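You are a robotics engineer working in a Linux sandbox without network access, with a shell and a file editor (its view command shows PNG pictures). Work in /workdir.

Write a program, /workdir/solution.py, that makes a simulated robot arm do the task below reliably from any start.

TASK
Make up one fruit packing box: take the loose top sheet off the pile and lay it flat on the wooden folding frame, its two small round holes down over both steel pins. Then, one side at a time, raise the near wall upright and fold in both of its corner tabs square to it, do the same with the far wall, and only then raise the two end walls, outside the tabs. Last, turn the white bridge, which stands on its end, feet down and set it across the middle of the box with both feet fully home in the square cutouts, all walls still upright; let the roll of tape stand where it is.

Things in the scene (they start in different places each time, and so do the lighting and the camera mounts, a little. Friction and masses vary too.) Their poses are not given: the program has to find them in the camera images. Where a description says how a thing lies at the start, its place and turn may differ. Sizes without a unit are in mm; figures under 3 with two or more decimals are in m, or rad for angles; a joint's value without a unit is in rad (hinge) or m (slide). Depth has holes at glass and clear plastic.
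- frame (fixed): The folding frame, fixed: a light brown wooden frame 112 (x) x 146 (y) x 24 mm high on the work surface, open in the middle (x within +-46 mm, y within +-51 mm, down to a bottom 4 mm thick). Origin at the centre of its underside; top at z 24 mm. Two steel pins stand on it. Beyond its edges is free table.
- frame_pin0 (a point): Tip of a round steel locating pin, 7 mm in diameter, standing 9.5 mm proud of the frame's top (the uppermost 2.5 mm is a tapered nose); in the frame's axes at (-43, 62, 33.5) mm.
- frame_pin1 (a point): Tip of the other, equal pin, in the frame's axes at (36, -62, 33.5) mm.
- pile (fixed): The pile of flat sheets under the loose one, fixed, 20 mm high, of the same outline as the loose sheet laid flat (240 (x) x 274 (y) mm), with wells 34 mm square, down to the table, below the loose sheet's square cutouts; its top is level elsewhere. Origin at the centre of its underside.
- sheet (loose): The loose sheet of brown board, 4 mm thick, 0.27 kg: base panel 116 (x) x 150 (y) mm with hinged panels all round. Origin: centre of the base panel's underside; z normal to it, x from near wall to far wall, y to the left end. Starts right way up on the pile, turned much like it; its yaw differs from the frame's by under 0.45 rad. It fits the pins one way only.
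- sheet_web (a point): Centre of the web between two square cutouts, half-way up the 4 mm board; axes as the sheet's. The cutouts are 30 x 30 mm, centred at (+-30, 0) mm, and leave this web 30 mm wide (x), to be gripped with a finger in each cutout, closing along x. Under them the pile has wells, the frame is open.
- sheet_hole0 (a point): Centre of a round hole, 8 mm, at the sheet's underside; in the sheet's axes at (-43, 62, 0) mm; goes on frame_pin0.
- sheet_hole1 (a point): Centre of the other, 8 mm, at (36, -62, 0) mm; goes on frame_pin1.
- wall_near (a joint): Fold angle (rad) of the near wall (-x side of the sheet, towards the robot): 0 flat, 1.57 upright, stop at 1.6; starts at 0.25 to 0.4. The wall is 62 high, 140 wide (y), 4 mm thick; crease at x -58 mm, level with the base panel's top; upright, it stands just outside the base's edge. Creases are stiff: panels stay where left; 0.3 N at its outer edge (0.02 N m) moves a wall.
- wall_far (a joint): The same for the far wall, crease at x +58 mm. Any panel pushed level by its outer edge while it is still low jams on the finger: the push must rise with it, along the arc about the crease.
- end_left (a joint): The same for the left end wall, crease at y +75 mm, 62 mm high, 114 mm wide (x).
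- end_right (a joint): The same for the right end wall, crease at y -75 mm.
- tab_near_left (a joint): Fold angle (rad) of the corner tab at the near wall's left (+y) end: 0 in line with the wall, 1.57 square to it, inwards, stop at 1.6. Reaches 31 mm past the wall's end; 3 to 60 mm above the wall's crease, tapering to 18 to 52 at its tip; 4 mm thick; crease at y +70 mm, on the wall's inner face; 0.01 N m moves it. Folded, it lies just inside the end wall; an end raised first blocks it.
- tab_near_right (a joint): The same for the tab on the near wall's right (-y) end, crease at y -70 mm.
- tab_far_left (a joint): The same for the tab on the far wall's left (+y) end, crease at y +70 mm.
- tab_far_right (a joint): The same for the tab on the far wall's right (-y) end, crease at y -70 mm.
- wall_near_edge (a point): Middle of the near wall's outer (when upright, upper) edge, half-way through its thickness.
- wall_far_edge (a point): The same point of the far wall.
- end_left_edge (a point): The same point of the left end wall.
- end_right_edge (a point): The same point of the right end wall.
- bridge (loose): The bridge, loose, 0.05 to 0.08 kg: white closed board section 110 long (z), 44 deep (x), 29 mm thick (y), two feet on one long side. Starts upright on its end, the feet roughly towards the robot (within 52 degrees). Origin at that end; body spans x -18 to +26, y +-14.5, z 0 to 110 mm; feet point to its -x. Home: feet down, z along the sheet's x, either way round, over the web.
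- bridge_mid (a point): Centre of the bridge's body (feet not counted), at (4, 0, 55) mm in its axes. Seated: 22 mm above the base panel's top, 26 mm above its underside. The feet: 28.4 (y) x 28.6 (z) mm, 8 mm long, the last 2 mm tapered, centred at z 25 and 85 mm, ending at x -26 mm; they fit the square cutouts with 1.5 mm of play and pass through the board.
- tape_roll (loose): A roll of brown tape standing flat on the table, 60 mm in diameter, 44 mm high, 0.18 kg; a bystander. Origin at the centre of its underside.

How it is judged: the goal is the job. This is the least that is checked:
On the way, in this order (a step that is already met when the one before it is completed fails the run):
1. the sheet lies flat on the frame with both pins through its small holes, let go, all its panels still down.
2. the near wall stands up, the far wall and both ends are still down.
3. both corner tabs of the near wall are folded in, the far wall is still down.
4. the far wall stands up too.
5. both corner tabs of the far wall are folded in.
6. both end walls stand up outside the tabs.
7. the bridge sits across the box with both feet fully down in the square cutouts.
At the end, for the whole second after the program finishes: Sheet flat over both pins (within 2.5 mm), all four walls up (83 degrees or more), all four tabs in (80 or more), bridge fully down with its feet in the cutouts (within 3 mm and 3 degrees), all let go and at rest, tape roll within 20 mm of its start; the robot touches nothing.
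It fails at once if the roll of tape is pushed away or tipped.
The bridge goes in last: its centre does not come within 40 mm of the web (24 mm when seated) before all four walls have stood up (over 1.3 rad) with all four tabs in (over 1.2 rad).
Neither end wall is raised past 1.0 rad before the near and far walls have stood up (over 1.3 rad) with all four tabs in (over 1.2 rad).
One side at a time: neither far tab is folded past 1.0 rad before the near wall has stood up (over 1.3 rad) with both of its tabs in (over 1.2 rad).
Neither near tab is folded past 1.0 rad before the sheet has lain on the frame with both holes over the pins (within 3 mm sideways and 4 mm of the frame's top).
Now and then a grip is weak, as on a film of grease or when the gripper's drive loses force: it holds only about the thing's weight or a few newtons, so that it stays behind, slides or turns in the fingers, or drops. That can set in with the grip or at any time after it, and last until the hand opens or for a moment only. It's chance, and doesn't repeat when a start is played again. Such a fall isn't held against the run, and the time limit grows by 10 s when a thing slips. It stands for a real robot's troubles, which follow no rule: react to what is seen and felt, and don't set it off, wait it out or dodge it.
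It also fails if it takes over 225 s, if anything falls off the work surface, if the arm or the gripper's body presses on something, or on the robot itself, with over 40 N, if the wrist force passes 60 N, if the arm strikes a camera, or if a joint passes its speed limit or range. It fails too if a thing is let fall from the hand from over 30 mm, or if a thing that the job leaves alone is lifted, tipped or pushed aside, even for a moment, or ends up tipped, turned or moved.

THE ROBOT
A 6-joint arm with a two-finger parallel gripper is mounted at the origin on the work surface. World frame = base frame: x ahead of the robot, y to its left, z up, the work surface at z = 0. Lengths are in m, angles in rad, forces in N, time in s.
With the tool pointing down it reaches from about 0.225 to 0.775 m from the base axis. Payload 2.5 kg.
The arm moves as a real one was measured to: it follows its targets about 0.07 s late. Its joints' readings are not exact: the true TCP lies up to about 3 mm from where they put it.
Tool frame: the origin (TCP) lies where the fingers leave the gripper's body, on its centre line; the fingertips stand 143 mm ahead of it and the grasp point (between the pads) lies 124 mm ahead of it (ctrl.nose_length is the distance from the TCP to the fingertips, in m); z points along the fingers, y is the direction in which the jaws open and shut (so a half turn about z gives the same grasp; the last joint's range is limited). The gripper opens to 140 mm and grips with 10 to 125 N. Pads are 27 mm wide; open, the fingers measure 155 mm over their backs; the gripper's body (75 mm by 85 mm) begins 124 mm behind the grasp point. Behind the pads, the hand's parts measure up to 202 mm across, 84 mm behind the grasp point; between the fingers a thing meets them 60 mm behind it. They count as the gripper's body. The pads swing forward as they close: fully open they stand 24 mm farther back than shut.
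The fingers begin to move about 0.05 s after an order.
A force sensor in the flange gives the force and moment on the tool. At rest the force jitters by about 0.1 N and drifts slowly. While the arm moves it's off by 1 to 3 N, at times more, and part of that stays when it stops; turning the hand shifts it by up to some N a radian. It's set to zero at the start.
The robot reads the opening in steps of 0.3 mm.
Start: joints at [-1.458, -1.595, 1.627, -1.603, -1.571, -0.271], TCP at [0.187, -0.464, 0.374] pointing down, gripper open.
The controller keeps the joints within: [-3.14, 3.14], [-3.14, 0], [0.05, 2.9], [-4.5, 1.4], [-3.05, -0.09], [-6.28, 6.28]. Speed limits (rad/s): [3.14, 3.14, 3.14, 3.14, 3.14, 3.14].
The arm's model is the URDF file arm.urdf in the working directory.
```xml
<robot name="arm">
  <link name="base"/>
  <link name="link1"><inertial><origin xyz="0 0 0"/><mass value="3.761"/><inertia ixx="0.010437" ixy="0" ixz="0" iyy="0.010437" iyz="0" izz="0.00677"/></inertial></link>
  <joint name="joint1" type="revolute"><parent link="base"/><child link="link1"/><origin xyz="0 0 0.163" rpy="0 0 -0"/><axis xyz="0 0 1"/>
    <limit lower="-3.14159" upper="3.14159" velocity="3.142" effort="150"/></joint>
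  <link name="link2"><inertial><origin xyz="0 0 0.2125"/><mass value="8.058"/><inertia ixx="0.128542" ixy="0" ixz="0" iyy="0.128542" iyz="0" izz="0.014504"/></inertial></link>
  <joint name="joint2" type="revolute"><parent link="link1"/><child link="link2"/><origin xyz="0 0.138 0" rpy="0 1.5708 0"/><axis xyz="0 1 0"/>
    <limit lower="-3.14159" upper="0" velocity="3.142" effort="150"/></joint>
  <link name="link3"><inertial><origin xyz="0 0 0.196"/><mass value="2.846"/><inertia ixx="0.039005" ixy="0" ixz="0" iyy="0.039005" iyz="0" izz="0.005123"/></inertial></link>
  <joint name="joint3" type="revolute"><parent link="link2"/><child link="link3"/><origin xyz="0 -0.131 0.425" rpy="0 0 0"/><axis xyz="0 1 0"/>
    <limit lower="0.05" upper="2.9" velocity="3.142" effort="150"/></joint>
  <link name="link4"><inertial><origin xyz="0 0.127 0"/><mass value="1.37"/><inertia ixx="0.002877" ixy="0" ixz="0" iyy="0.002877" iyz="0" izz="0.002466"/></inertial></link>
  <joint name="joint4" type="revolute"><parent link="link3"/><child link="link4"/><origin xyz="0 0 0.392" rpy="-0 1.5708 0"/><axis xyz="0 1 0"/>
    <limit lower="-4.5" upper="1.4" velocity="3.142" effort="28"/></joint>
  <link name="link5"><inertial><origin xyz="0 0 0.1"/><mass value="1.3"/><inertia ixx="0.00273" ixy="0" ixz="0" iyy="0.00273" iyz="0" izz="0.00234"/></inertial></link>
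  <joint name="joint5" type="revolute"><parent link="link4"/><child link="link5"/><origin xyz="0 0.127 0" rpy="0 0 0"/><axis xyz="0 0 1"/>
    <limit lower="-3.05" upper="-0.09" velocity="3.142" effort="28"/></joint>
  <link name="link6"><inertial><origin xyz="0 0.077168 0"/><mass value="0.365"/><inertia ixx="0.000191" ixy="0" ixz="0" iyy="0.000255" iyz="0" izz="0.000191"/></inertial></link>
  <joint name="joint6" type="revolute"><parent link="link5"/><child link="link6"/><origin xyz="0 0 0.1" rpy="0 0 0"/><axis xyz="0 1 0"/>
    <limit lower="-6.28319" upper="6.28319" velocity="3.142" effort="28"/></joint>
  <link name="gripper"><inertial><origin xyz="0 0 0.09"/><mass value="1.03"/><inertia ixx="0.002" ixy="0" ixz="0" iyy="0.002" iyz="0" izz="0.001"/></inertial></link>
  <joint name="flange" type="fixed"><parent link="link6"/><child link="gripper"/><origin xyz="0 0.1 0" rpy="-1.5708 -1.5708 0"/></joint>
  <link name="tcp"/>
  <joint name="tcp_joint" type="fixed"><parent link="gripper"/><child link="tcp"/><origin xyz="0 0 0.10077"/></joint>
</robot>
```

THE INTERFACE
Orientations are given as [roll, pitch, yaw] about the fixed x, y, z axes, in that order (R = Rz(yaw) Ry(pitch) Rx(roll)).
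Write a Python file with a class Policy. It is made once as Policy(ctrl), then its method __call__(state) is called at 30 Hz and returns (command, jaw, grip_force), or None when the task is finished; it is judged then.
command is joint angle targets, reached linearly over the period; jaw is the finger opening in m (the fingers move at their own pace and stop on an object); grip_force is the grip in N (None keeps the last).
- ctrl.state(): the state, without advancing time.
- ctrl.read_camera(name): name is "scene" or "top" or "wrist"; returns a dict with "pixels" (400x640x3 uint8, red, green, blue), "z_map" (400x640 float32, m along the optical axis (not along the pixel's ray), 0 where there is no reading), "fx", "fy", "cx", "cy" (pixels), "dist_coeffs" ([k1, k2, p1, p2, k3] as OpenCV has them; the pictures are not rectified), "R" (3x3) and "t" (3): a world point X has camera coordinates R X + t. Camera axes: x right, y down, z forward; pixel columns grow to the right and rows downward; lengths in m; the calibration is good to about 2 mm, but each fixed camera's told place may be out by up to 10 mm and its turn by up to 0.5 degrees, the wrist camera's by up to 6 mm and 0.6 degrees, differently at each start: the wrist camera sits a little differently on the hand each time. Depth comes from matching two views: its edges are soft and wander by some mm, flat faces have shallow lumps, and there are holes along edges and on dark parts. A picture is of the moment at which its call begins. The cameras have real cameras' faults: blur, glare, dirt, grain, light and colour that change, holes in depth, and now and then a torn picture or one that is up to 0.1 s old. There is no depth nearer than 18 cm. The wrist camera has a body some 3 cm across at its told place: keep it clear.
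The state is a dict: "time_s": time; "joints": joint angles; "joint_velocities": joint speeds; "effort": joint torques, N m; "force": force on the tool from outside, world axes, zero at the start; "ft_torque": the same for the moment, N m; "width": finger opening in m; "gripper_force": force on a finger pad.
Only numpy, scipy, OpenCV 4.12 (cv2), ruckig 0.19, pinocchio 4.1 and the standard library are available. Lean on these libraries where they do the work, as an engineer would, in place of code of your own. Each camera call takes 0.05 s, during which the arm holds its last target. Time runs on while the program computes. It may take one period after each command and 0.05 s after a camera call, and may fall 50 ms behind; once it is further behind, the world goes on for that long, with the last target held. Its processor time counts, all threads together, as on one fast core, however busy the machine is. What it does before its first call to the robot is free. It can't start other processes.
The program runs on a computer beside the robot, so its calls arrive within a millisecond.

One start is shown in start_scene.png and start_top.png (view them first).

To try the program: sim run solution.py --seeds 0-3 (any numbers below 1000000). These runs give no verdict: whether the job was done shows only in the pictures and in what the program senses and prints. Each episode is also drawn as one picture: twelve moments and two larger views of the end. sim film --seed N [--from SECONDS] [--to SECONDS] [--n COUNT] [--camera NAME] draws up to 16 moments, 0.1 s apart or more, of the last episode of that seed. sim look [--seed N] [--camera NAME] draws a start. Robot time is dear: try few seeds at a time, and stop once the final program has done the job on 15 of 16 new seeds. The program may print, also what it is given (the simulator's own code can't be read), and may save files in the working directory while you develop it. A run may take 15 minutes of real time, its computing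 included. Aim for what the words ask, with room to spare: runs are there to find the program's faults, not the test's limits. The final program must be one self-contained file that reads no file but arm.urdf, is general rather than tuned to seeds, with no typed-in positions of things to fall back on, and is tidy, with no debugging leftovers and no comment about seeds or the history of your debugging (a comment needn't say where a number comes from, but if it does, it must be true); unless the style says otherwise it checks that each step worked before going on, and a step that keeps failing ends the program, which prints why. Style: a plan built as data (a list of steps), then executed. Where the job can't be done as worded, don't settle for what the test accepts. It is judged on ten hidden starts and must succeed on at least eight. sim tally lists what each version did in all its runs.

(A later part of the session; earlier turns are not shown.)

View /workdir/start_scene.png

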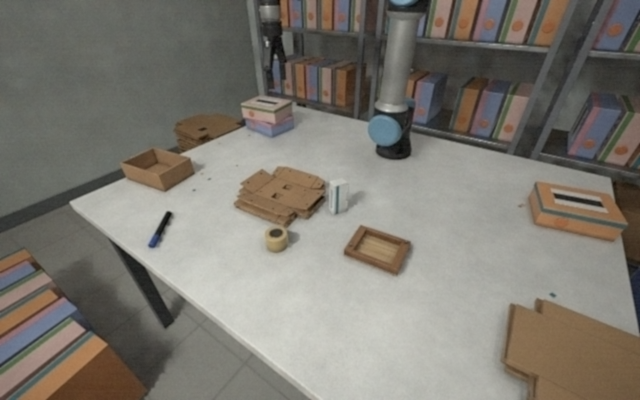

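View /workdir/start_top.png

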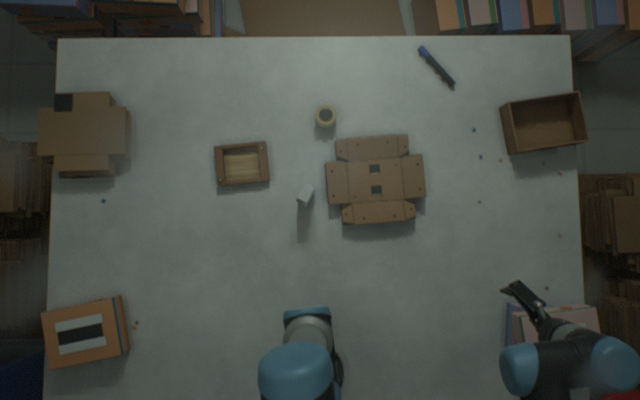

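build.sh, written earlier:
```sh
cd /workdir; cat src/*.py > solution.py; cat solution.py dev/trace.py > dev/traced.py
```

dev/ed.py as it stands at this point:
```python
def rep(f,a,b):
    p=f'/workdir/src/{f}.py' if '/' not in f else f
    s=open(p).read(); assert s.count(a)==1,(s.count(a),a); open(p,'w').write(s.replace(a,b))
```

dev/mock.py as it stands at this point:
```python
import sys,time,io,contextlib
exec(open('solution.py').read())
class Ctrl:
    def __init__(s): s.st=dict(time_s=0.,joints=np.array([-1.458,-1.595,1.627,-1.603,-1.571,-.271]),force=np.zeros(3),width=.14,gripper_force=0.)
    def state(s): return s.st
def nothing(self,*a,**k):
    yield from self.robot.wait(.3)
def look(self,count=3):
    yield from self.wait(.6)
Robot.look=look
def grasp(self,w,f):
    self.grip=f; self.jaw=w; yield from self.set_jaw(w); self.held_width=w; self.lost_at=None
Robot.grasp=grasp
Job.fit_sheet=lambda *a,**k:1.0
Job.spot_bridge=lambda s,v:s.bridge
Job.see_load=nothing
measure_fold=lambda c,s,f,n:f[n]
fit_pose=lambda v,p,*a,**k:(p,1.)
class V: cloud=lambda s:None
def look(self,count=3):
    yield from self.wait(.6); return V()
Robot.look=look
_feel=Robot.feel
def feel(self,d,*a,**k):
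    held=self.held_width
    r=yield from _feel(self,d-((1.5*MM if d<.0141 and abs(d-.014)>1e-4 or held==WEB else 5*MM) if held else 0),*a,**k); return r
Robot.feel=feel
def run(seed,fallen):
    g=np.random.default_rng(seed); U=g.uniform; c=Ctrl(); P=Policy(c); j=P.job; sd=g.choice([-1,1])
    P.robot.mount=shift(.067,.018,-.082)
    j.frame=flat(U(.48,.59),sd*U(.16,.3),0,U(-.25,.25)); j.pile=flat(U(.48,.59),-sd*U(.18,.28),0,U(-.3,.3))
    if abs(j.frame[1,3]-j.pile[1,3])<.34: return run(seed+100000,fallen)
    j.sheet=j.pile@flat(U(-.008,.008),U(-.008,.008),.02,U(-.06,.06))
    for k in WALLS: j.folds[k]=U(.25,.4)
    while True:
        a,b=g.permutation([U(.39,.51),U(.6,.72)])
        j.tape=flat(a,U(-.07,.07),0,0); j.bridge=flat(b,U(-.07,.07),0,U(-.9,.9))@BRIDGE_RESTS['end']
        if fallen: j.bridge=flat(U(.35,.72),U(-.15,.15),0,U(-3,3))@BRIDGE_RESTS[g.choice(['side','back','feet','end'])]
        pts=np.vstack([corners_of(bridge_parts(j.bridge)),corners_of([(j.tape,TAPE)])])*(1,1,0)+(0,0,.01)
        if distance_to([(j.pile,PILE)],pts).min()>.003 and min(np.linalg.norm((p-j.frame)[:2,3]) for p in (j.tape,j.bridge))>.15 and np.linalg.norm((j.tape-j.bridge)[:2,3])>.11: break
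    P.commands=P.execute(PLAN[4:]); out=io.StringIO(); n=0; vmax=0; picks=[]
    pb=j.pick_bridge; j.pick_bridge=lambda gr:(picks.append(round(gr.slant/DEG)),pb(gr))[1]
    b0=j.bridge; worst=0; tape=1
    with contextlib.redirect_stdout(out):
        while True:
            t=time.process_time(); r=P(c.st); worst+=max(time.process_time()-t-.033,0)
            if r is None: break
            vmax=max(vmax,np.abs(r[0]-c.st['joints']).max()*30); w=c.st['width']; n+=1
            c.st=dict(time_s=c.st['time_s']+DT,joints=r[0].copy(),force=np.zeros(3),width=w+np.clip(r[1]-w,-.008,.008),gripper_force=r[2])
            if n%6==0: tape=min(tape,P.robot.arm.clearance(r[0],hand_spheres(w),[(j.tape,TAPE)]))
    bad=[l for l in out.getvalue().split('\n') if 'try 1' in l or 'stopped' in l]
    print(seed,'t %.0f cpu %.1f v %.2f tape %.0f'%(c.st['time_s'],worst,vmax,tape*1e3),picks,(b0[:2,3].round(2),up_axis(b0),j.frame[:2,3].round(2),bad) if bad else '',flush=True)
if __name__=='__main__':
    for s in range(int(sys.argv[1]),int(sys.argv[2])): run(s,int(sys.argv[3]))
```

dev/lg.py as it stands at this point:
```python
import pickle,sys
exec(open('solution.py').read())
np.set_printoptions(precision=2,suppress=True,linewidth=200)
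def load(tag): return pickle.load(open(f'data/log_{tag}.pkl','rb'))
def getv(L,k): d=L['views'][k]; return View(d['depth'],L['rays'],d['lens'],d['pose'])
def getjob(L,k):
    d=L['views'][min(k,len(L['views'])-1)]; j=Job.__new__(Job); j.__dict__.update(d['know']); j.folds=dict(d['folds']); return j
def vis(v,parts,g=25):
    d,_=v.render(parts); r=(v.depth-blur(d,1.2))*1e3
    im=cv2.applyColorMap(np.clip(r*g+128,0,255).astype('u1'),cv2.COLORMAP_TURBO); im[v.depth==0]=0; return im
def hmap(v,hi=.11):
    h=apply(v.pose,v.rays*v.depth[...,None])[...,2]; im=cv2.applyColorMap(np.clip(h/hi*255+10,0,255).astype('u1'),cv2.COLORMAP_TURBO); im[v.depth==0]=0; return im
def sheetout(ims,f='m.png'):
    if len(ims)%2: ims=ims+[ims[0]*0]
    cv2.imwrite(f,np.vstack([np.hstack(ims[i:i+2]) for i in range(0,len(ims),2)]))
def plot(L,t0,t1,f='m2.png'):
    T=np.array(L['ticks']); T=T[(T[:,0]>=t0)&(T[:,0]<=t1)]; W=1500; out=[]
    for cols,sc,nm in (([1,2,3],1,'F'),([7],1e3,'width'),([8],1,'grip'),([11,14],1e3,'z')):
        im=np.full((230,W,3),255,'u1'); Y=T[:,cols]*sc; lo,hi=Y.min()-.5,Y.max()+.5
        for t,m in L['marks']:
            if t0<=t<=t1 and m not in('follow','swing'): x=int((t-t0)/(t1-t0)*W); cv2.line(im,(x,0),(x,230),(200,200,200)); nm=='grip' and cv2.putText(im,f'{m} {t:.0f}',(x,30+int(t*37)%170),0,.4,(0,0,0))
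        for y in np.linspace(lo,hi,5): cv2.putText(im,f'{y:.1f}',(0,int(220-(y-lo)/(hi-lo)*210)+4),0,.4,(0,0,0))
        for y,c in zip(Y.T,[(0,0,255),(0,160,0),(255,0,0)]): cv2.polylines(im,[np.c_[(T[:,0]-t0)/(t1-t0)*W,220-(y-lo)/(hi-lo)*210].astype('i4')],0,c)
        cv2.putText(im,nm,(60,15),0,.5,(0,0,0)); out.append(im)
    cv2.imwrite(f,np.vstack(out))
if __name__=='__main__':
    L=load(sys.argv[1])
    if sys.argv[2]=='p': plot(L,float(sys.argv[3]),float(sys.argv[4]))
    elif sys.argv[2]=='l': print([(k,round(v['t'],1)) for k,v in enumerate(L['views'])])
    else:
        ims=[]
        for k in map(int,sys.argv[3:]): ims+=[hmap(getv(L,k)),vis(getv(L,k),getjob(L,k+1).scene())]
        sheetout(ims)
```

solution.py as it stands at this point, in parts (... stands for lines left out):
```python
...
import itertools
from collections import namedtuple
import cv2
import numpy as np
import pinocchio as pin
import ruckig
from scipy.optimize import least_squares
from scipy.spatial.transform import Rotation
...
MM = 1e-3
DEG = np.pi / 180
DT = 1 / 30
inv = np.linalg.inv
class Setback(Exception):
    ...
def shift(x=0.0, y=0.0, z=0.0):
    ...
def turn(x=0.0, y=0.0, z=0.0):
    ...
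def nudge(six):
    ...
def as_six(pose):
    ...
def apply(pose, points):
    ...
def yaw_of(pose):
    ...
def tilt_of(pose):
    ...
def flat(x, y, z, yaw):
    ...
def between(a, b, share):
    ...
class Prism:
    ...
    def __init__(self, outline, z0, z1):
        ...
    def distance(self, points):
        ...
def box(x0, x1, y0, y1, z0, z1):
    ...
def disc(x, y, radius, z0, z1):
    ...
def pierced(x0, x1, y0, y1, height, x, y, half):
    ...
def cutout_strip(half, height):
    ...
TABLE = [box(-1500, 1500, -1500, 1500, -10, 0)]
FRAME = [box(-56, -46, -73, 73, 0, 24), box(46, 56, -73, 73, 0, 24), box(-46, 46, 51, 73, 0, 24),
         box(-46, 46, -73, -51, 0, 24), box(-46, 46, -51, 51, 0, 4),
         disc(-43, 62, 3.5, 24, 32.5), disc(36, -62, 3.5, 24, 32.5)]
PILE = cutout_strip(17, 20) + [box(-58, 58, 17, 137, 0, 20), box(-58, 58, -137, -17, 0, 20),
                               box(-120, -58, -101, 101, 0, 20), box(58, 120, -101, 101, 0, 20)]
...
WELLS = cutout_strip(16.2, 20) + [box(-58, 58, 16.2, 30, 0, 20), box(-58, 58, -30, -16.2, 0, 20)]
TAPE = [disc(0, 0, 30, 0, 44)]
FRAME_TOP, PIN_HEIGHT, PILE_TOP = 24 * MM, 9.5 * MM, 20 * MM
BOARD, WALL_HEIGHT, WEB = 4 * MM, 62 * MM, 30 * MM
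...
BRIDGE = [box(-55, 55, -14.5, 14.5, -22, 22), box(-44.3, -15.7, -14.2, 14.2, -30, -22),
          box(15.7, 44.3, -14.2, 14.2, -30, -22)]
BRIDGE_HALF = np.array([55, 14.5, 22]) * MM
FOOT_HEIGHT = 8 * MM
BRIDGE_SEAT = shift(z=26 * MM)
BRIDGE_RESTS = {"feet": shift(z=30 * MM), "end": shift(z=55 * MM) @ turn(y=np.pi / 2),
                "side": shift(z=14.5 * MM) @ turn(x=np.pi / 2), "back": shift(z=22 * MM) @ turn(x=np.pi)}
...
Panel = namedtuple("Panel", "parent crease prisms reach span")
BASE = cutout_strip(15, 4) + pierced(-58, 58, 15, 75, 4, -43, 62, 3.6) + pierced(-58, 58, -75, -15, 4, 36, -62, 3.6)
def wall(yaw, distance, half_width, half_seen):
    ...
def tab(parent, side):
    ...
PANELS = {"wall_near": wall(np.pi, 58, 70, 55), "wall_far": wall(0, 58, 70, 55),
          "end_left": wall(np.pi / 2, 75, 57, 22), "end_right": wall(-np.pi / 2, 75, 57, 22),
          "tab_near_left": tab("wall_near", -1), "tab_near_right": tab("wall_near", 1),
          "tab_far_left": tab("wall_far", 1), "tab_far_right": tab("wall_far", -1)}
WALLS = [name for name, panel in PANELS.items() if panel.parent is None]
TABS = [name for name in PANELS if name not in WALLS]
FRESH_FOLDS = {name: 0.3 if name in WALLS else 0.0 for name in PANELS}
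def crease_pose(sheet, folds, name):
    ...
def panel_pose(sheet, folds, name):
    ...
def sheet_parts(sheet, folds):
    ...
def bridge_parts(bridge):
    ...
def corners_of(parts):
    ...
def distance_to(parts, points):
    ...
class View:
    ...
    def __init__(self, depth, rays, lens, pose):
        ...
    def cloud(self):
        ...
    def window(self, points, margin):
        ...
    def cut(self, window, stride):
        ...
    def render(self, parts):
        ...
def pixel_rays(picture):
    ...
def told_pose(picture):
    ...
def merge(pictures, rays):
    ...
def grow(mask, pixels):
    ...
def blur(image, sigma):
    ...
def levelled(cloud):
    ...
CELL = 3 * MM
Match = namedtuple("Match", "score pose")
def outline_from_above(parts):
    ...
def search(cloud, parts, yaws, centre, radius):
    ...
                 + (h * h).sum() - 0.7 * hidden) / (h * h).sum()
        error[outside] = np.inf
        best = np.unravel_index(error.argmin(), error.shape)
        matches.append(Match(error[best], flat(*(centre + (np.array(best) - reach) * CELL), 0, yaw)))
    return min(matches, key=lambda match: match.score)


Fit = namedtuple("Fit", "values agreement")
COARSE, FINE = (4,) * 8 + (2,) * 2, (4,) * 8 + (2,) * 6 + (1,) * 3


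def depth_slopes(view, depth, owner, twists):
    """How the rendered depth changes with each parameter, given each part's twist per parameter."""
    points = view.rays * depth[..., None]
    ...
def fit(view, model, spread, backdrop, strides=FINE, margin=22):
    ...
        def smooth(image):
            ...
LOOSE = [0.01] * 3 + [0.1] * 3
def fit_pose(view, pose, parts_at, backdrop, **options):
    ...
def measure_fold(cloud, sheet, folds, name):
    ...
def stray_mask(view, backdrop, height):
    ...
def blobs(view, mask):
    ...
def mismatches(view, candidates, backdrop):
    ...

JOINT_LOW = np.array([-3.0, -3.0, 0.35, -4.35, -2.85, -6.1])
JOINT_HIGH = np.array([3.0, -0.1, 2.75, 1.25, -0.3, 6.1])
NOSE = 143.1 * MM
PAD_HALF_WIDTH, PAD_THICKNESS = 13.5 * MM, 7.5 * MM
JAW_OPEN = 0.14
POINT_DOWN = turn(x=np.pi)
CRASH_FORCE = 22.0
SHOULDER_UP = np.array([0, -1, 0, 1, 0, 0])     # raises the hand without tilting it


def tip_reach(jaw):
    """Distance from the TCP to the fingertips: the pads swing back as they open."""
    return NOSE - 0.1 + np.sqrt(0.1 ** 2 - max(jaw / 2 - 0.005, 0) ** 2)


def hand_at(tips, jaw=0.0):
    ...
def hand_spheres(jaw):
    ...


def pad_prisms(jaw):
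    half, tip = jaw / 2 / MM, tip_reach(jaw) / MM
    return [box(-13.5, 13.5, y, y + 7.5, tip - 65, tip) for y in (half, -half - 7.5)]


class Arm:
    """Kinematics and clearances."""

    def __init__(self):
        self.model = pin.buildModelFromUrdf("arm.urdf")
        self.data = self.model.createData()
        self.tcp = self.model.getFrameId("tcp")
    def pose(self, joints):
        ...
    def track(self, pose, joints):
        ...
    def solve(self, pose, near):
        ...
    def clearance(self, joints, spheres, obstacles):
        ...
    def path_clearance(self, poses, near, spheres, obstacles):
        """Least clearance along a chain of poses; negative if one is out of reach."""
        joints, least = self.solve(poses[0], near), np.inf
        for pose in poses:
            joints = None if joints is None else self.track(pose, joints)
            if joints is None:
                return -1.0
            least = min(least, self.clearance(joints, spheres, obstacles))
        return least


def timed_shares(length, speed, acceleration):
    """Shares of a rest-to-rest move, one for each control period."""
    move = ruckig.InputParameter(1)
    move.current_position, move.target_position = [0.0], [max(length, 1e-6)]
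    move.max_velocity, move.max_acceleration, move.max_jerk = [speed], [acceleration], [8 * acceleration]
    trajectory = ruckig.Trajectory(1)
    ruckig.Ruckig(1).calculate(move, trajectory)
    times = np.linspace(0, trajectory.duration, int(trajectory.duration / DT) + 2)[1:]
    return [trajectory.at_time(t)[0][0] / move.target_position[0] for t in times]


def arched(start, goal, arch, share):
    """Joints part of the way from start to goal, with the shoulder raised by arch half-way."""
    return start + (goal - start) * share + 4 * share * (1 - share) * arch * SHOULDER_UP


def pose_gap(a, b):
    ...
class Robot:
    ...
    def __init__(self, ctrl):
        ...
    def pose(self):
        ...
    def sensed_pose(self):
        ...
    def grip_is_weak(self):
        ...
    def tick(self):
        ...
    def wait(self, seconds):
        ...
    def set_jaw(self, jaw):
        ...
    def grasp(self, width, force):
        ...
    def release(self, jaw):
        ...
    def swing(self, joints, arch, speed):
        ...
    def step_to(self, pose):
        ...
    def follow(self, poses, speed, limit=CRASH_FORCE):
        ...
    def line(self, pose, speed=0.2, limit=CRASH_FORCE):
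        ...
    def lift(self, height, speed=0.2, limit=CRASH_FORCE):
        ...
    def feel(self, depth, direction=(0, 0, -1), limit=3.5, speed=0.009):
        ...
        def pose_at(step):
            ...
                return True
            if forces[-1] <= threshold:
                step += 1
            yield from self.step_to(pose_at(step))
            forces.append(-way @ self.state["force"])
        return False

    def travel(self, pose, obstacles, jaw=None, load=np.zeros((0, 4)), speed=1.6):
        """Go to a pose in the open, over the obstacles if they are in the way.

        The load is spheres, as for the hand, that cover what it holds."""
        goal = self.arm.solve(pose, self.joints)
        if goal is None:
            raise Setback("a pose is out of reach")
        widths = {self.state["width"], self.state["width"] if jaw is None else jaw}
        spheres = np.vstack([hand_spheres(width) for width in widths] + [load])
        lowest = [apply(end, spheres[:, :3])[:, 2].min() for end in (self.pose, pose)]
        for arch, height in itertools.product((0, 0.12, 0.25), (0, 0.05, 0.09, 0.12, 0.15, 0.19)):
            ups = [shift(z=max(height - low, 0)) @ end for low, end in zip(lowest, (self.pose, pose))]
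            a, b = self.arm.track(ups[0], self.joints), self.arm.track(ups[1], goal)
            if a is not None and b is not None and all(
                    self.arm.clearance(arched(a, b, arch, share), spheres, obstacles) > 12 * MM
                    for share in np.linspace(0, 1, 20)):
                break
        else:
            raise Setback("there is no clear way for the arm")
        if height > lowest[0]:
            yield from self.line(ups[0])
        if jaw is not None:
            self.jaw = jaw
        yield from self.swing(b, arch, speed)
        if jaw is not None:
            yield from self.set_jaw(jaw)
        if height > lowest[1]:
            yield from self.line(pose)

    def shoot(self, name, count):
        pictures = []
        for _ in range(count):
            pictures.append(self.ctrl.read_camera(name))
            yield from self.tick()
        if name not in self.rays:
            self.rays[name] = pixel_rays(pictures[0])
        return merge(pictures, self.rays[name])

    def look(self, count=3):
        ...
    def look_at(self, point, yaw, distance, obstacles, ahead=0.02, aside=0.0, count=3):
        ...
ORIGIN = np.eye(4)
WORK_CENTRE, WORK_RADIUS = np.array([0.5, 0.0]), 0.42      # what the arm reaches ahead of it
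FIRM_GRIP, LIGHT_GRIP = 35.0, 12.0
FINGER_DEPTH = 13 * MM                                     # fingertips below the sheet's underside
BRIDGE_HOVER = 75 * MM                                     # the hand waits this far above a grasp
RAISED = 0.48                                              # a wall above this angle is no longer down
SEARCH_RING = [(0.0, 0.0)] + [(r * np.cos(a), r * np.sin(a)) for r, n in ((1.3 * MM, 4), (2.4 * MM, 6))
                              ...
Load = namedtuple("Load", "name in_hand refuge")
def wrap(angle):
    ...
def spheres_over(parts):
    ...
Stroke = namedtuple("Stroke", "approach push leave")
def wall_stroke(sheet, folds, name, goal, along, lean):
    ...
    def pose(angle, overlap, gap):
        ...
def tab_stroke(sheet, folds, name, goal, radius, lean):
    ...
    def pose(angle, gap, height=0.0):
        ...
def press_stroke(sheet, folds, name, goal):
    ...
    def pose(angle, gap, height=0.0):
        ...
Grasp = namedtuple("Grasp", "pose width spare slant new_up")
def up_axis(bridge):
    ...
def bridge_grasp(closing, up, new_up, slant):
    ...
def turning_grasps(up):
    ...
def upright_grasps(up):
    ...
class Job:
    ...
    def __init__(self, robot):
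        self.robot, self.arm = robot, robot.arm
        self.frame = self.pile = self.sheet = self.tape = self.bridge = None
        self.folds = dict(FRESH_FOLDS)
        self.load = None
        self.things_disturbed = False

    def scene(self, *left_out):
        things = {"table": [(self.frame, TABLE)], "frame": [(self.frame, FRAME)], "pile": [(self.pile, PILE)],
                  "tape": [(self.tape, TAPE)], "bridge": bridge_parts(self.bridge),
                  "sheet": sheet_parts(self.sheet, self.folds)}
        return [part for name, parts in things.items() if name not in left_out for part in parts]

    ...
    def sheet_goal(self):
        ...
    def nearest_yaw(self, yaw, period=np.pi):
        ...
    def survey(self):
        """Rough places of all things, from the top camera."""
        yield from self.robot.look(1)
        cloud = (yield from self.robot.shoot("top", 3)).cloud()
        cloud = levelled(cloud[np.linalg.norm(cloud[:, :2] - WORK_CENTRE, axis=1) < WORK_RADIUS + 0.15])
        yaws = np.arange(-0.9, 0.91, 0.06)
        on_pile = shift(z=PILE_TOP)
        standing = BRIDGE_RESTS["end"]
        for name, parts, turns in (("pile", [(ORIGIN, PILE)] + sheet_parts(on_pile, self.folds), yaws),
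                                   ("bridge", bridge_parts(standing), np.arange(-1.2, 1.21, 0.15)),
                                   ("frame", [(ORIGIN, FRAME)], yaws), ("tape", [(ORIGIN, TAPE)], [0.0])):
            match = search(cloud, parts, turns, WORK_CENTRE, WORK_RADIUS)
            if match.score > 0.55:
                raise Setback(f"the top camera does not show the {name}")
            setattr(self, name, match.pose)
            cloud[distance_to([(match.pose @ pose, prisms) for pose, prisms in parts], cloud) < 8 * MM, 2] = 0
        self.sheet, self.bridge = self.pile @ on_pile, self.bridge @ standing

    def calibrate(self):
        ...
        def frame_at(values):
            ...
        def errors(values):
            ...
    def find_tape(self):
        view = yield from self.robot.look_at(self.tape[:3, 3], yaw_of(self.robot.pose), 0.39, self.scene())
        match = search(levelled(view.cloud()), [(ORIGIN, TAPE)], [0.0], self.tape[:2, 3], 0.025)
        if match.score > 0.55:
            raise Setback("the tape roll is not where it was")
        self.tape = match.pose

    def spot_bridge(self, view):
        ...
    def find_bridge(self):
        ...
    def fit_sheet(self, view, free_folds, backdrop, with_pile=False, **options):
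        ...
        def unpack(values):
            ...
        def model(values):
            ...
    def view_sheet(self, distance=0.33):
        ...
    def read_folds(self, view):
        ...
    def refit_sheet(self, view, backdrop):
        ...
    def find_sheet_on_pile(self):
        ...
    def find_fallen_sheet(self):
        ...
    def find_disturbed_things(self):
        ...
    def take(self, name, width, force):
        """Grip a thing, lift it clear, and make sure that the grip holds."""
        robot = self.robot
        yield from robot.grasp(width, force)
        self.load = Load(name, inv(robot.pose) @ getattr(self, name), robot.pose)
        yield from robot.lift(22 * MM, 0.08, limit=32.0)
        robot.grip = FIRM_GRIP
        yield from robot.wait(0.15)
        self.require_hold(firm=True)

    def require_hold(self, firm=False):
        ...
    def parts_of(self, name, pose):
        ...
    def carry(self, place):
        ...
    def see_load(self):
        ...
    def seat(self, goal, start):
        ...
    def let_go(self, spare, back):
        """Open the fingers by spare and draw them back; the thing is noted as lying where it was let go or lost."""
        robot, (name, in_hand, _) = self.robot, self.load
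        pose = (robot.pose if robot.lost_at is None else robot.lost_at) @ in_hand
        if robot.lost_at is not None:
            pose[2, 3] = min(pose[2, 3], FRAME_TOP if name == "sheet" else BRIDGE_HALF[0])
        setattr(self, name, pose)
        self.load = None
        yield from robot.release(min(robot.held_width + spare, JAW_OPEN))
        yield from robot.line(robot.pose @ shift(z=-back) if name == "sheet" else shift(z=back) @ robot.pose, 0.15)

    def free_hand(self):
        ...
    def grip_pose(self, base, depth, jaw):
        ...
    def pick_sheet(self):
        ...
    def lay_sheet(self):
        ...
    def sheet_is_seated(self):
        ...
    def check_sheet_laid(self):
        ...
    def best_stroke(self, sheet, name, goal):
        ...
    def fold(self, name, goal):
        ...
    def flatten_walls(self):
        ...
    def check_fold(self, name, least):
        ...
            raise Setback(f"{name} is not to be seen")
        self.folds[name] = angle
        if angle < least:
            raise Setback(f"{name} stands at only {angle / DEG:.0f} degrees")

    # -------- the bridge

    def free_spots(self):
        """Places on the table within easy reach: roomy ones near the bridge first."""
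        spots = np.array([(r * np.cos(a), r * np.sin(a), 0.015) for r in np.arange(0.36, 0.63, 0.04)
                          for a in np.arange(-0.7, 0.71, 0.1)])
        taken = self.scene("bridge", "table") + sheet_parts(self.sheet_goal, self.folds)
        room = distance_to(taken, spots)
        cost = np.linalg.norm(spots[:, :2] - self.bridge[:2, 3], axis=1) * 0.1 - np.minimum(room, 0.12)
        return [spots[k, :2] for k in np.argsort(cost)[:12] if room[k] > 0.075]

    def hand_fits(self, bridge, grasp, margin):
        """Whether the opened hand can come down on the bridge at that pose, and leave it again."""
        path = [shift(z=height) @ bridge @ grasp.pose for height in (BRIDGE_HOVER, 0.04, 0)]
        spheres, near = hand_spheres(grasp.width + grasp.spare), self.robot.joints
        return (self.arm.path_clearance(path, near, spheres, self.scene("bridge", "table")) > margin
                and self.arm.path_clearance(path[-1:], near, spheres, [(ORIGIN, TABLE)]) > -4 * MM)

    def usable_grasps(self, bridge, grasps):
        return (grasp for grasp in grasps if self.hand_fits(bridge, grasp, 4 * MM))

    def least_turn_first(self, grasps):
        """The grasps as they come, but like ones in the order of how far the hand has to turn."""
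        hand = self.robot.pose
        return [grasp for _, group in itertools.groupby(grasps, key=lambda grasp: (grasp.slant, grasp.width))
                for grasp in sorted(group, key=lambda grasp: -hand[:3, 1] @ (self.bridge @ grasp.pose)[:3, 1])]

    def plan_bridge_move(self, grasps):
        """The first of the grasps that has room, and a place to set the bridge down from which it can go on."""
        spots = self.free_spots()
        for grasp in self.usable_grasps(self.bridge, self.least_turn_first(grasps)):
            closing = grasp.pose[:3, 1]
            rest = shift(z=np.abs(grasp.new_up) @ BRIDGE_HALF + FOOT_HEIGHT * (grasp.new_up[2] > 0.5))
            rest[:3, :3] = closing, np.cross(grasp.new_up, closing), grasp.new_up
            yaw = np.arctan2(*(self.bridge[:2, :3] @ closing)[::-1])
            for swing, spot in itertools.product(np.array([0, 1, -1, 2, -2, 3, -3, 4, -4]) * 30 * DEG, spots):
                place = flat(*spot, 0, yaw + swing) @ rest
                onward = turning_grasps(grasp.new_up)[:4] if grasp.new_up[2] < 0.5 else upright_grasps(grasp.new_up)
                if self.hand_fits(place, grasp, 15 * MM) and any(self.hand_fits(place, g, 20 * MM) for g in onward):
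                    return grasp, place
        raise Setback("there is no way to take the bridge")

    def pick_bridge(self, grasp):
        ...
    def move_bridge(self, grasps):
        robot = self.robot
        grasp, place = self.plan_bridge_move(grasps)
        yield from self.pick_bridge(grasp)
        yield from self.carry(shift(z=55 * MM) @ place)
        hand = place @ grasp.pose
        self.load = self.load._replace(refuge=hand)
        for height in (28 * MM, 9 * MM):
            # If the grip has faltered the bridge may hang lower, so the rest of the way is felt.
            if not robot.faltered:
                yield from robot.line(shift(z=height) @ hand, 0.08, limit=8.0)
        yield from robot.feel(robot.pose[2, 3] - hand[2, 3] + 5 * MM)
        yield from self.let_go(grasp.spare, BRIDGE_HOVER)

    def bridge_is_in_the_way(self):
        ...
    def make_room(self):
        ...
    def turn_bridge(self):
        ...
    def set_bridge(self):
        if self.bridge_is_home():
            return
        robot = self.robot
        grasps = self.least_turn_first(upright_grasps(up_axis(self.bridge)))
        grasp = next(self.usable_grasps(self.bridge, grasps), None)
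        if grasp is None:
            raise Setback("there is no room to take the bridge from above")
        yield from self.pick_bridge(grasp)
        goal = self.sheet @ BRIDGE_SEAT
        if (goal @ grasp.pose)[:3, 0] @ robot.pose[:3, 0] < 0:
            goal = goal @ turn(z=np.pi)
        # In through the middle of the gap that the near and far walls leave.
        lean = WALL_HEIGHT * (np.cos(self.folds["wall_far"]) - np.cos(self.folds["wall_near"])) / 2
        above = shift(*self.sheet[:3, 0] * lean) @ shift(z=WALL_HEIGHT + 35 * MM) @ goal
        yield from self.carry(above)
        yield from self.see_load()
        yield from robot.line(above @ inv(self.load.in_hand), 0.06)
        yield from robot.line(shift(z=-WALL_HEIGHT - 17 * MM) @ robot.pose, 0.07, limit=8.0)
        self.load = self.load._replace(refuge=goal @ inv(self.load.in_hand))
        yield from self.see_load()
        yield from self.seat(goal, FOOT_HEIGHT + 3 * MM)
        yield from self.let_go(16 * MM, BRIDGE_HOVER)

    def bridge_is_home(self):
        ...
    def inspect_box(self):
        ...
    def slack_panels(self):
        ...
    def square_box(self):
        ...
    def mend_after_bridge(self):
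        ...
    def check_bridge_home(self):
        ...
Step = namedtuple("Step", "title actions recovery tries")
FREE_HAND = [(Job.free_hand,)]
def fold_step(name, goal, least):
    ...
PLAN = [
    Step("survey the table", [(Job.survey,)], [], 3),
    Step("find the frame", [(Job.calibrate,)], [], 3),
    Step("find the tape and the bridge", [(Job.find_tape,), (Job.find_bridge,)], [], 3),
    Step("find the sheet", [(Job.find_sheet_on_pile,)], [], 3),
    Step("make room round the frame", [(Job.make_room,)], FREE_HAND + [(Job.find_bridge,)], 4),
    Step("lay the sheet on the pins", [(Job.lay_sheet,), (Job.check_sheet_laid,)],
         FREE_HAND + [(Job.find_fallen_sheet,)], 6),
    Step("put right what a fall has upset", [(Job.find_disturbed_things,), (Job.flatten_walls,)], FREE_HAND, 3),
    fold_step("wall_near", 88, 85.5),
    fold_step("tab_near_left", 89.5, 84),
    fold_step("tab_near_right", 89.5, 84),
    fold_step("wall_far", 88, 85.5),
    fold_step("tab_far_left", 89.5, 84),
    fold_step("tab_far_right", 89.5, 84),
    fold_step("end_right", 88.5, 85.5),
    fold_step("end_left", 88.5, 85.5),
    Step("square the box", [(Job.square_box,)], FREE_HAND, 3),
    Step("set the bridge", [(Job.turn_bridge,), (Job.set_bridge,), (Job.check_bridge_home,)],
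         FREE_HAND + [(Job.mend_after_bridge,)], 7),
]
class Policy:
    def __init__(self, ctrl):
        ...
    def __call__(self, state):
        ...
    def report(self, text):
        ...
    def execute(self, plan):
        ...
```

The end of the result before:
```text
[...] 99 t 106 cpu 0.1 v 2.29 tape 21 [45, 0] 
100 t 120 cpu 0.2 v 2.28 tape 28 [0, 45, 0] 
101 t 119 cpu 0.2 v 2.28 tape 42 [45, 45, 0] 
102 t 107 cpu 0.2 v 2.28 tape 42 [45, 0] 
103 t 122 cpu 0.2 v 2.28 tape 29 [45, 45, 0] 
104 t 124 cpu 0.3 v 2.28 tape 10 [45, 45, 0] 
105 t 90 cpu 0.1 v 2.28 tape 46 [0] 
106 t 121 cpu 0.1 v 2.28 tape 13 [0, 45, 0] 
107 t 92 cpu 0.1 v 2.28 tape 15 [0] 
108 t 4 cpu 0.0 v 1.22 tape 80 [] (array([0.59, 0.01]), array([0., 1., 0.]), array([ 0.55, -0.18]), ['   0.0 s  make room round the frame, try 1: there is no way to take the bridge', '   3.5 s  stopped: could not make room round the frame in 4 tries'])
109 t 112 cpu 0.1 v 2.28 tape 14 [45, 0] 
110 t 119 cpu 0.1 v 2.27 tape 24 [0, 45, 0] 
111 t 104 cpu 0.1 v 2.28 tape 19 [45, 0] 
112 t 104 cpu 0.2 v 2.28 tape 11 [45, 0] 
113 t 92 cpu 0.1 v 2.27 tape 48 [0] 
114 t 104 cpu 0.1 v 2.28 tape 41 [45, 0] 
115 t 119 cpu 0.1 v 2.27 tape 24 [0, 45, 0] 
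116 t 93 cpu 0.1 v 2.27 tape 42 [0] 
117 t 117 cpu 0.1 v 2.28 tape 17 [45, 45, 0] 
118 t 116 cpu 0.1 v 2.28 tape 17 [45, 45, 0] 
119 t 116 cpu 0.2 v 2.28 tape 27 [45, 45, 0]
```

```bash
cd /workdir; python3 - <<'E'
import sys,re; sys.path.insert(0,'dev')
from ed import rep
def between(f,a,b,new):
    p=f'src/{f}.py'; s=open(p).read(); i=s.index(a); j=s.index(b,i) if b else len(s); open(p,'w').write(s[:i]+new+s[j:])
between('40_robot','    def travel(','    def shoot(','''    def travel(self, pose, obstacles, jaw=None, load=NO_SPHERES, speed=1.6):
        """Go to a pose in the open, over the obstacles if they are in the way.

        The load is spheres, as for the hand, that cover what it holds."""
        widths = {self.state["width"], self.state["width"] if jaw is None else jaw}
        route = self.arm.route(self.joints, pose, np.vstack([hand_spheres(w) for w in widths] + [load]), obstacles)
        if route is None:
            raise Setback("there is no clear way for the arm")
        if route.rise > 0:
            yield from self.lift(route.rise)
        if jaw is not None:
            self.jaw = jaw
        yield from self.swing(route.joints, route.arch, speed)
        if jaw is not None:
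            yield from self.set_jaw(jaw)
        if route.drop > 0:
            yield from self.line(pose)

''')
rep('40_robot','''        return least

''','''        return least

    def route(self, joints, pose, spheres, obstacles):
        """The lowest clear way to the pose: straight up, across in joint space, straight down; or None."""
        goal = self.solve(pose, joints)
        if goal is None:
            return None
        ends = self.pose(joints), pose
        lowest = [apply(end, spheres[:, :3])[:, 2].min() for end in ends]
        shares = sorted(np.linspace(0, 1, 20), key=lambda share: -abs(share - 0.5))
        for arch, height in itertools.product((0, 0.12, 0.25), (0, 0.05, 0.09, 0.12, 0.135, 0.15, 0.19)):
            rise, drop = (max(height - low, 0) for low in lowest)
            a, b = self.track(shift(z=rise) @ ends[0], joints), self.track(shift(z=drop) @ pose, goal)
            if a is not None and b is not None and all(
                    self.clearance(arched(a, b, arch, share), spheres, obstacles) > 12 * MM for share in shares):
                return Route(rise, b, arch, drop)
        return None

''')
rep('40_robot','class Arm:','Route = namedtuple("Route", "rise joints arch drop")\n\n\nclass Arm:')
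rep('40_robot','CRASH_FORCE = 22.0\n','CRASH_FORCE = 22.0\nNO_SPHERES = np.zeros((0, 4))\n')
between('50_job','    def usable_grasps(','    def least_turn_first','''    def usable_grasps(self, grasps):
        """Those of the grasps that the hand can get to from where it is."""
        for grasp in self.least_turn_first(grasps):
            spheres = np.vstack([hand_spheres(JAW_OPEN), hand_spheres(grasp.width + grasp.spare)])
            if self.hand_fits(self.bridge, grasp, 4 * MM) and self.arm.route(
                    self.robot.joints, shift(z=BRIDGE_HOVER) @ self.bridge @ grasp.pose, spheres, self.scene()):
                yield grasp

    def can_carry(self, grasp, place):
        lifted = self.arm.solve(shift(z=FIRST_LIFT) @ self.bridge @ grasp.pose, self.robot.joints)
        spheres = np.vstack([hand_spheres(grasp.width), spheres_over(bridge_parts(inv(grasp.pose)))])
        return lifted is not None and self.arm.route(lifted, shift(z=SET_DOWN_HOVER) @ place @ grasp.pose, spheres,
                                                     self.scene("bridge")) is not None

''')
rep('50_job','self.usable_grasps(self.bridge, self.least_turn_first(grasps))','self.usable_grasps(grasps)')
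rep('50_job','''        grasps = self.least_turn_first(upright_grasps(up_axis(self.bridge)))
        grasp = next(self.usable_grasps(self.bridge, grasps), None)''','''        grasp = next(self.usable_grasps(upright_grasps(up_axis(self.bridge))), None)''')
rep('50_job','''                if self.hand_fits(place, grasp, 15 * MM) and any(self.hand_fits(place, g, 20 * MM) for g in onward):''','''                if (self.hand_fits(place, grasp, 15 * MM) and any(self.hand_fits(place, g, 20 * MM) for g in onward)
                        and self.can_carry(grasp, place)):''')
rep('50_job','self.carry(shift(z=55 * MM) @ place)','self.carry(shift(z=SET_DOWN_HOVER) @ place)')
rep('50_job','robot.lift(22 * MM, 0.08','robot.lift(FIRST_LIFT, 0.08')
rep('50_job','RAISED = ','''SET_DOWN_HOVER = 55 * MM                                   # the bridge is brought this far above its place
FIRST_LIFT = 22 * MM                                       # a grip is checked at this height
RAISED = ''')
rep('50_job','''        cloud = levelled(cloud[np.linalg.norm(cloud[:, :2] - WORK_CENTRE, axis=1) < WORK_RADIUS + 0.15])
''','''        cloud = levelled(cloud[np.linalg.norm(cloud[:, :2] - WORK_CENTRE, axis=1) < WORK_RADIUS + 0.35])
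''')
rep('50_job','''            cloud[distance_to([(match.pose @ pose, prisms) for pose, prisms in parts], cloud) < 8 * MM, 2] = 0
''','''            near = np.flatnonzero(np.linalg.norm(cloud[:, :2] - match.pose[:2, 3], axis=1) < 0.2)
            cloud[near[distance_to(parts, apply(inv(match.pose), cloud[near])) < 15 * MM], 2] = 0
        self.clutter = boxes_round_clutter(cloud)
''')
rep('50_job','''        self.load = None
        self.things''','''        self.clutter = []
        self.load = None
        self.things''')
rep('50_job','''                  "sheet": sheet_parts(self.sheet, self.folds)}''','''                  "sheet": sheet_parts(self.sheet, self.folds), "clutter": [(ORIGIN, self.clutter)]}''')
rep('30_vision','Fit = namedtuple(','''def boxes_round_clutter(cloud):
    """Upright boxes round whatever else stands on the table; the arm itself is left out."""
    points = cloud[(cloud[:, 2] > 0.025) & (cloud[:, 2] < 0.2) & (np.hypot(cloud[:, 0], cloud[:, 1]) > 0.28)]
    cells = np.floor(points[:, :2] / 0.02).astype(int) + 100
    counts = np.bincount(cells @ (200, 1), minlength=200 * 200).reshape(200, 200)
    count, labels = cv2.connectedComponents((counts > 20).astype(np.uint8))
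    groups = [points[labels[tuple(cells.T)] == k] / MM for k in range(1, count)]
    return [box(g[:, 0].min() - 15, g[:, 0].max() + 15, g[:, 1].min() - 15, g[:, 1].max() + 15, 0, g[:, 2].max())
            for g in groups if len(g) > 150]


Fit = namedtuple(''')
rep('/workdir/dev/mock.py',"    for k in WALLS: j.folds","    j.clutter=[box(480,720,510,780,0,70),box(550,720,-740,-480,0,70),box(0,220,500,740,0,80),box(0,220,-750,-490,0,110)]\n    for k in WALLS: j.folds")
rep('/workdir/dev/trace.py',"_ls=least","_wrapgen(Job,'find_tape',lambda s,r:print('     tape',s.tape[:2,3]*1e3,'clutter',[np.r_[p.corners.min(0)[:2],p.corners.max(0)].round(2).tolist() for p in s.clutter if abs(p.corners[:,1]).min()<.42]))\n_ls=least")
E
sh build.sh; cat > dev/t5.py <<'E'
exec(open('dev/lg.py').read().split("if __name__")[0])
import time
for f in ('p0','p1','p2'):
    o=pickle.load(open(f'data/{f}.pkl','rb')); c=o['top'] if f=='p0' else o[0]
    class R:
        arm=None
        def look(s,n): yield 0
        def shoot(s,n,k):
            yield 0
            return merge([c],pixel_rays(c))
    j=Job(R()); t=time.time(); list(j.survey()); print(time.time()-t,[np.r_[p.corners.min(0)[:2],p.corners.max(0)].round(2).tolist() for p in j.clutter])
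E
export OMP_NUM_THREADS=1; python3 dev/t5.py; rm data/mock*; for a in "0 50 0" "50 100 0" "60 110 1" "110 160 1"; do python3 dev/mock.py $a > "data/mock_${a// /_}.txt" 2>&1 & done; wait; cat data/mock_* | awk '/try|stopp|Err/ || $5>2 || $9<8'; cat data/mock_* | wc -l; cat data/mock_*_0.txt | grep -o '\[[0-9, ]*\] $' | sort | uniq -c
```

```text
0.4128682613372803 [[0.03, 0.51, 0.22, 0.71, 0.08], [0.07, -0.55, 0.19, -0.49, 0.17], [0.13, -0.71, 0.2, -0.57, 0.17], [0.52, 0.51, 0.79, 0.77, 0.07], [0.57, -0.75, 0.77, -0.5, 0.06]]
0.41898465156555176 [[0.03, 0.51, 0.22, 0.71, 0.08], [0.07, -0.55, 0.19, -0.49, 0.17], [0.13, -0.71, 0.2, -0.57, 0.17], [0.52, 0.51, 0.79, 0.77, 0.07], [0.57, -0.75, 0.77, -0.5, 0.06]]
0.42244648933410645 [[0.05, 0.5, 0.23, 0.71, 0.08], [0.07, -0.56, 0.21, -0.49, 0.19], [0.13, -0.71, 0.21, -0.57, 0.19], [0.54, 0.51, 0.81, 0.77, 0.07], [0.59, -0.61, 0.75, -0.51, 0.07], [0.63, -0.77, 0.77, -0.69, 0.07]]
25 t 4 cpu 0.4 v 1.21 tape 80 [] (array([0.41, 0.04]), array([-1.,  0.,  0.]), array([0.48, 0.19]), ['   0.0 s  make room round the frame, try 1: there is no way to take the bridge', '   3.6 s  stopped: could not make room round the frame in 4 tries'])
72 t 107 cpu 0.4 v 2.28 tape 4 [30, 0] 
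108 t 4 cpu 0.0 v 1.22 tape 80 [] (array([0.59, 0.01]), array([0., 1., 0.]), array([ 0.55, -0.18]), ['   0.0 s  make room round the frame, try 1: there is no way to take the bridge', '   3.5 s  stopped: could not make room round the frame in 4 tries'])
200
      1 [0, 38, 0] 
      7 [0, 45, 0] 
     16 [23, 0] 
     18 [30, 0] 
     15 [38, 0] 
     42 [45, 0]
```

```bash
cd /workdir; cat > dev/t6.py <<'E'
exec(open('dev/mock.py').read().split("if __name__")[0])
f=Job.plan_bridge_move
def p(s,grasps):
    try: return f(s,grasps)
    except Setback:
        print('spots',np.round(s.free_spots(),2).tolist(),'usable',len(list(s.usable_grasps(grasps))),'pile',s.pile[:2,3],'tape',s.tape[:2,3],yaw_of(s.bridge@inv(BRIDGE_RESTS['end'])),file=sys.stderr); raise
Job.plan_bridge_move=p
run(25,0); run(108,1)
c=Arm.clearance
def cl(s,q,sp,ob):
    r=c(s,q,sp,ob)
    if len(ob)==1 and ob[0][1] is TAPE and r<.008: print('near',r,s.pose(q)[:3,3],ob[0][0][:2,3],file=sys.stderr)
    return r
Arm.clearance=cl; run(72,0); run(72,1)
E
python3 dev/t6.py
```

```text
25 t 4 cpu 0.9 v 1.21 tape 80 [] (array([0.41, 0.04]), array([-1.,  0.,  0.]), array([0.48, 0.19]), ['   0.0 s  make room round the frame, try 1: there is no way to take the bridge', '   3.6 s  stopped: could not make room round the frame in 4 tries'])
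108 t 4 cpu 0.0 v 1.22 tape 80 [] (array([0.59, 0.01]), array([0., 1., 0.]), array([ 0.55, -0.18]), ['   0.0 s  make room round the frame, try 1: there is no way to take the bridge', '   3.5 s  stopped: could not make room round the frame in 4 tries'])
72 t 107 cpu 0.4 v 2.28 tape 4 [30, 0] 
72 t 109 cpu 0.3 v 2.28 tape 12 [30, 0] 
spots [] usable 4 pile [ 0.48022288 -0.19930829] tape [0.66500743 0.01356056] -0.3984619047120468
spots [] usable 4 pile [ 0.48022288 -0.19930829] tape [0.66500743 0.01356056] -0.3984619047120468
spots [] usable 4 pile [ 0.48022288 -0.19930829] tape [0.66500743 0.01356056] -0.3984619047120468
spots [] usable 4 pile [ 0.48022288 -0.19930829] tape [0.66500743 0.01356056] -0.3984619047120468
spots [[0.28, -0.23], [0.3, -0.2], [0.31, -0.26], [0.28, 0.23], [0.32, -0.17], [0.33, -0.23], [0.31, 0.26]] usable 0 pile [0.50641198 0.18758355] tape [ 0.39379473 -0.01673211] 2.1777701264362306
spots [[0.28, -0.23], [0.3, -0.2], [0.31, -0.26], [0.28, 0.23], [0.32, -0.17], [0.33, -0.23], [0.31, 0.26]] usable 0 pile [0.50641198 0.18758355] tape [ 0.39379473 -0.01673211] 2.1777701264362306
spots [[0.28, -0.23], [0.3, -0.2], [0.31, -0.26], [0.28, 0.23], [0.32, -0.17], [0.33, -0.23], [0.31, 0.26]] usable 0 pile [0.50641198 0.18758355] tape [ 0.39379473 -0.01673211] 2.1777701264362306
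spots [[0.28, -0.23], [0.3, -0.2], [0.31, -0.26], [0.28, 0.23], [0.32, -0.17], [0.33, -0.23], [0.31, 0.26]] usable 0 pile [0.50641198 0.18758355] tape [ 0.39379473 -0.01673211] 2.1777701264362306
near 0.004442638662372378 [0.40515404 0.0506178  0.16191056] [0.45103468 0.03811507]
near 0.004446124220844186 [0.40516373 0.05066743 0.16068082] [0.45103468 0.03811507]
near 0.0045990435620071185 [0.40558805 0.05284184 0.16068077] [0.45103468 0.03811507]
near 0.004717656511405273 [0.40591958 0.05453742 0.16068081] [0.45103468 0.03811507]
near 0.0047420528042544235 [0.40598519 0.05487655 0.16190443] [0.45103468 0.03811507]
```

```bash
cd /workdir; python3 - <<'E'
import sys,re; sys.path.insert(0,'dev')
from ed import rep
def between(f,a,b,new):
    p=f'src/{f}.py'; s=open(p).read(); i=s.index(a); j=s.index(b,i) if b else len(s); open(p,'w').write(s[:i]+new+s[j:])
between('50_job','    def free_spots(','    def hand_fits(','''    def free_spots(self, radius):
        """Places on the table within easy reach for a thing of that radius: roomy ones near the bridge first."""
        spots = np.array([(r * np.cos(a), r * np.sin(a), 0.015) for r in np.arange(0.36, 0.67, 0.03)
                          for a in np.arange(-0.9, 0.91, 0.09)])
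        room = distance_to(self.scene("bridge", "table") + sheet_parts(self.sheet_goal, self.folds), spots) - radius
        cost = np.linalg.norm(spots[:, :2] - self.bridge[:2, 3], axis=1) * 0.1 - np.minimum(room, 0.06)
        return [spots[k, :2] for k in np.argsort(cost)[:16] if room[k] > 0.02]

''')
rep('50_job','''        spots = self.free_spots()
''','')
rep('50_job','''            for swing, spot in''','''            spots = self.free_spots(np.linalg.norm(corners_of(bridge_parts(rest))[:, :2], axis=1).max())
            for swing, spot in''')
rep('50_job','''        self.tape = match.pose
''','''        found = fit(view, lambda v: [(match.pose @ shift(*v), TAPE)], [3 * MM] * 3, self.scene("tape"))
        self.tape = match.pose @ shift(*found.values[:2])
''')
E
sh build.sh; export OMP_NUM_THREADS=1; rm data/mock*; for a in "0 50 0" "200 250 0" "250 300 0" "160 210 1"; do python3 dev/mock.py $a > "data/mock_${a// /_}.txt" 2>&1 & done; wait; cat data/mock_* | awk '/try|stopp|Err/ || $5>2 || $9<6'; cat data/mock_* | wc -l; sim run dev/traced.py --seeds 10-15 > data/r1.txt; grep -E 'seed|peaks|try|stopped|bridge: done|laid|box \[|home|weak|jumps|log|tape ' data/r1.txt
```

```text
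200
seed 10: ran (134.42 s, 6.74 s of it while the program computed)
  peaks (forces smoothed over 0.04 s; joint_speed as a share of its limit): {'wrist_N': 14.32, 'joint_speed': 0.72}
         tape [427.52 -29.9 ] clutter []
      11.7 s  find the tape and the bridge: done
         laid [-0.05 -0.32 23.92 -0.03  0.01 -0.  ]
         box [-0.08 -0.01 23.69 -0.01  0.04  0.09] [87.94 88.31 89.01 88.66 89.67 89.5  89.84 88.61]
         box [-0.03  0.08 23.7  -0.03 -0.    0.06] [87.86 88.27 89.02 88.61 89.74 89.19 90.2  88.4 ]
         home [  0.16  -0.16  -0.07   0.15  -0.55 179.89]
     132.8 s  set the bridge: done
         weak at [(123.3, 14), (123.3, 6)]
         jumps [(23.4, 15), (40.1, 15), (115.1, 14)]
         log 531_-189
seed 11: ran (132.27 s, 6.95 s of it while the program computed)
  peaks (forces smoothed over 0.04 s; joint_speed as a share of its limit): {'wrist_N': 18.92, 'joint_speed': 0.72}
         tape [419.28  46.34] clutter []
      11.7 s  find the tape and the bridge: done
         laid [ 0.04  0.04 23.91 -0.02  0.03  0.03]
         box [ 0.11  0.01 23.67 -0.02  0.01 -0.06] [89.49 89.43 88.82 89.27 89.48 90.61 89.58 89.16]
     111.3 s  set the bridge, try 1: the grip on the bridge has gone weak
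         box [ 0.24  0.11 23.67 -0.02 -0.   -0.06] [89.4  89.67 88.87 89.23 89.46 90.34 89.44 89.1 ]
         home [ 0.3  -0.25 -0.23  0.1   0.03  0.18]
     130.7 s  set the bridge: done
         weak at [(110.5, 14), (110.6, 5)]
         jumps [(104.2, 19), (28.6, 12), (127.5, 10)]
         log 509_-278
seed 12: ran (130.48 s, 5.78 s of it while the program computed)
  peaks (forces smoothed over 0.04 s; joint_speed as a share of its limit): {'wrist_N': 13.88, 'joint_speed': 0.72}
         tape [707.78 -10.09] clutter []
      12.6 s  find the tape and the bridge: done
         laid [ 0.11 -0.13 24.02 -0.04 -0.04 -0.04]
         box [-0.01  0.23 24.31 -0.01 -0.08 -0.1 ] [88.12 87.62 88.67 88.71 89.22 89.   88.6  88.84]
         box [ 0.03  0.32 24.32 -0.01 -0.05 -0.09] [88.03 87.73 88.71 88.67 89.7  88.67 88.9  88.35]
         home [ 0.17  0.44  0.08  0.02  0.1  -0.39]
     128.9 s  set the bridge: done
         weak at []
         jumps [(126.1, 14), (29.6, 12), (111.5, 12)]
         log 500_251
seed 13: ran (132.08 s, 6.28 s of it while the program computed)
  peaks (forces smoothed over 0.04 s; joint_speed as a share of its limit): {'wrist_N': 12.57, 'joint_speed': 0.72}
         tape [688.77  42.04] clutter []
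      12.5 s  find the tape and the bridge: done
         laid [ 0.27  0.13 24.02 -0.03 -0.07 -0.09]
         box [ 0.22  0.09 24.33  0.01 -0.   -0.06] [88.24 88.43 88.65 89.35 89.01 90.36 88.33 90.37]
         box [ 0.18  0.1  24.35  0.01  0.02 -0.05] [88.2  88.43 88.55 89.45 88.67 90.84 88.26 90.51]
         home [ -0.14   0.32  -0.14  -0.1    0.43 179.51]
     130.5 s  set the bridge: done
         weak at []
         jumps [(112.8, 14), (127.4, 12), (29.3, 11)]
         log 533_188
seed 14: ran (130.42 s, 6.02 s of it while the program computed)
  peaks (forces smoothed over 0.04 s; joint_speed as a share of its limit): {'wrist_N': 16.48, 'joint_speed': 0.72}
         tape [643.94  26.71] clutter []
      12.1 s  find the tape and the bridge: done
         laid [ 0.26 -0.24 23.98 -0.05 -0.02  0.04]
         box [ 0.16 -0.3  23.68 -0.01 -0.05 -0.08] [88.08 87.88 89.   89.01 89.3  89.51 89.25 90.  ]
         box [ 0.15 -0.26 23.66 -0.01 -0.04 -0.08] [88.1  87.92 89.   88.93 89.43 89.19 89.21 89.54]
         home [ 0.6  -0.31 -0.06  0.07  0.11  0.07]
     128.8 s  set the bridge: done
         weak at []
         jumps [(21.0, 18), (125.6, 10), (29.3, 10)]
         log 583_283
seed 15: ran (125.27 s, 5.87 s of it while the program computed)
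  peaks (forces smoothed over 0.04 s; joint_speed as a share of its limit): {'wrist_N': 11.15, 'joint_speed': 0.72}
         tape [413.22 -37.4 ] clutter []
      11.8 s  find the tape and the bridge: done
         laid [ 0.02 -0.57 23.96 -0.06 -0.02 -0.01]
         box [-0.04 -0.41 23.71 -0.02  0.01 -0.06] [88.01 88.53 88.89 88.72 89.92 89.05 90.57 87.65]
         box [ 0.05 -0.29 23.72 -0.04  0.01 -0.05] [87.94 88.48 88.9  88.68 89.81 88.61 90.58 87.3 ]
         home [ 0.18  0.   -0.05  0.28  0.04  0.04]
     123.6 s  set the bridge: done
         weak at []
         jumps [(17.5, 13), (28.8, 13), (20.6, 10)]
         log 536_-261
seed 10 drawn, picture: /workdir/pics/film_23_10.png
seed 11 drawn, picture: /workdir/pics/film_23_11.png
seed 12 drawn, picture: /workdir/pics/film_23_12.png
seed 13 drawn, picture: /workdir/pics/film_23_13.png
seed 14 drawn, picture: /workdir/pics/film_23_14.png
seed 15 drawn, picture: /workdir/pics/film_23_15.png
```

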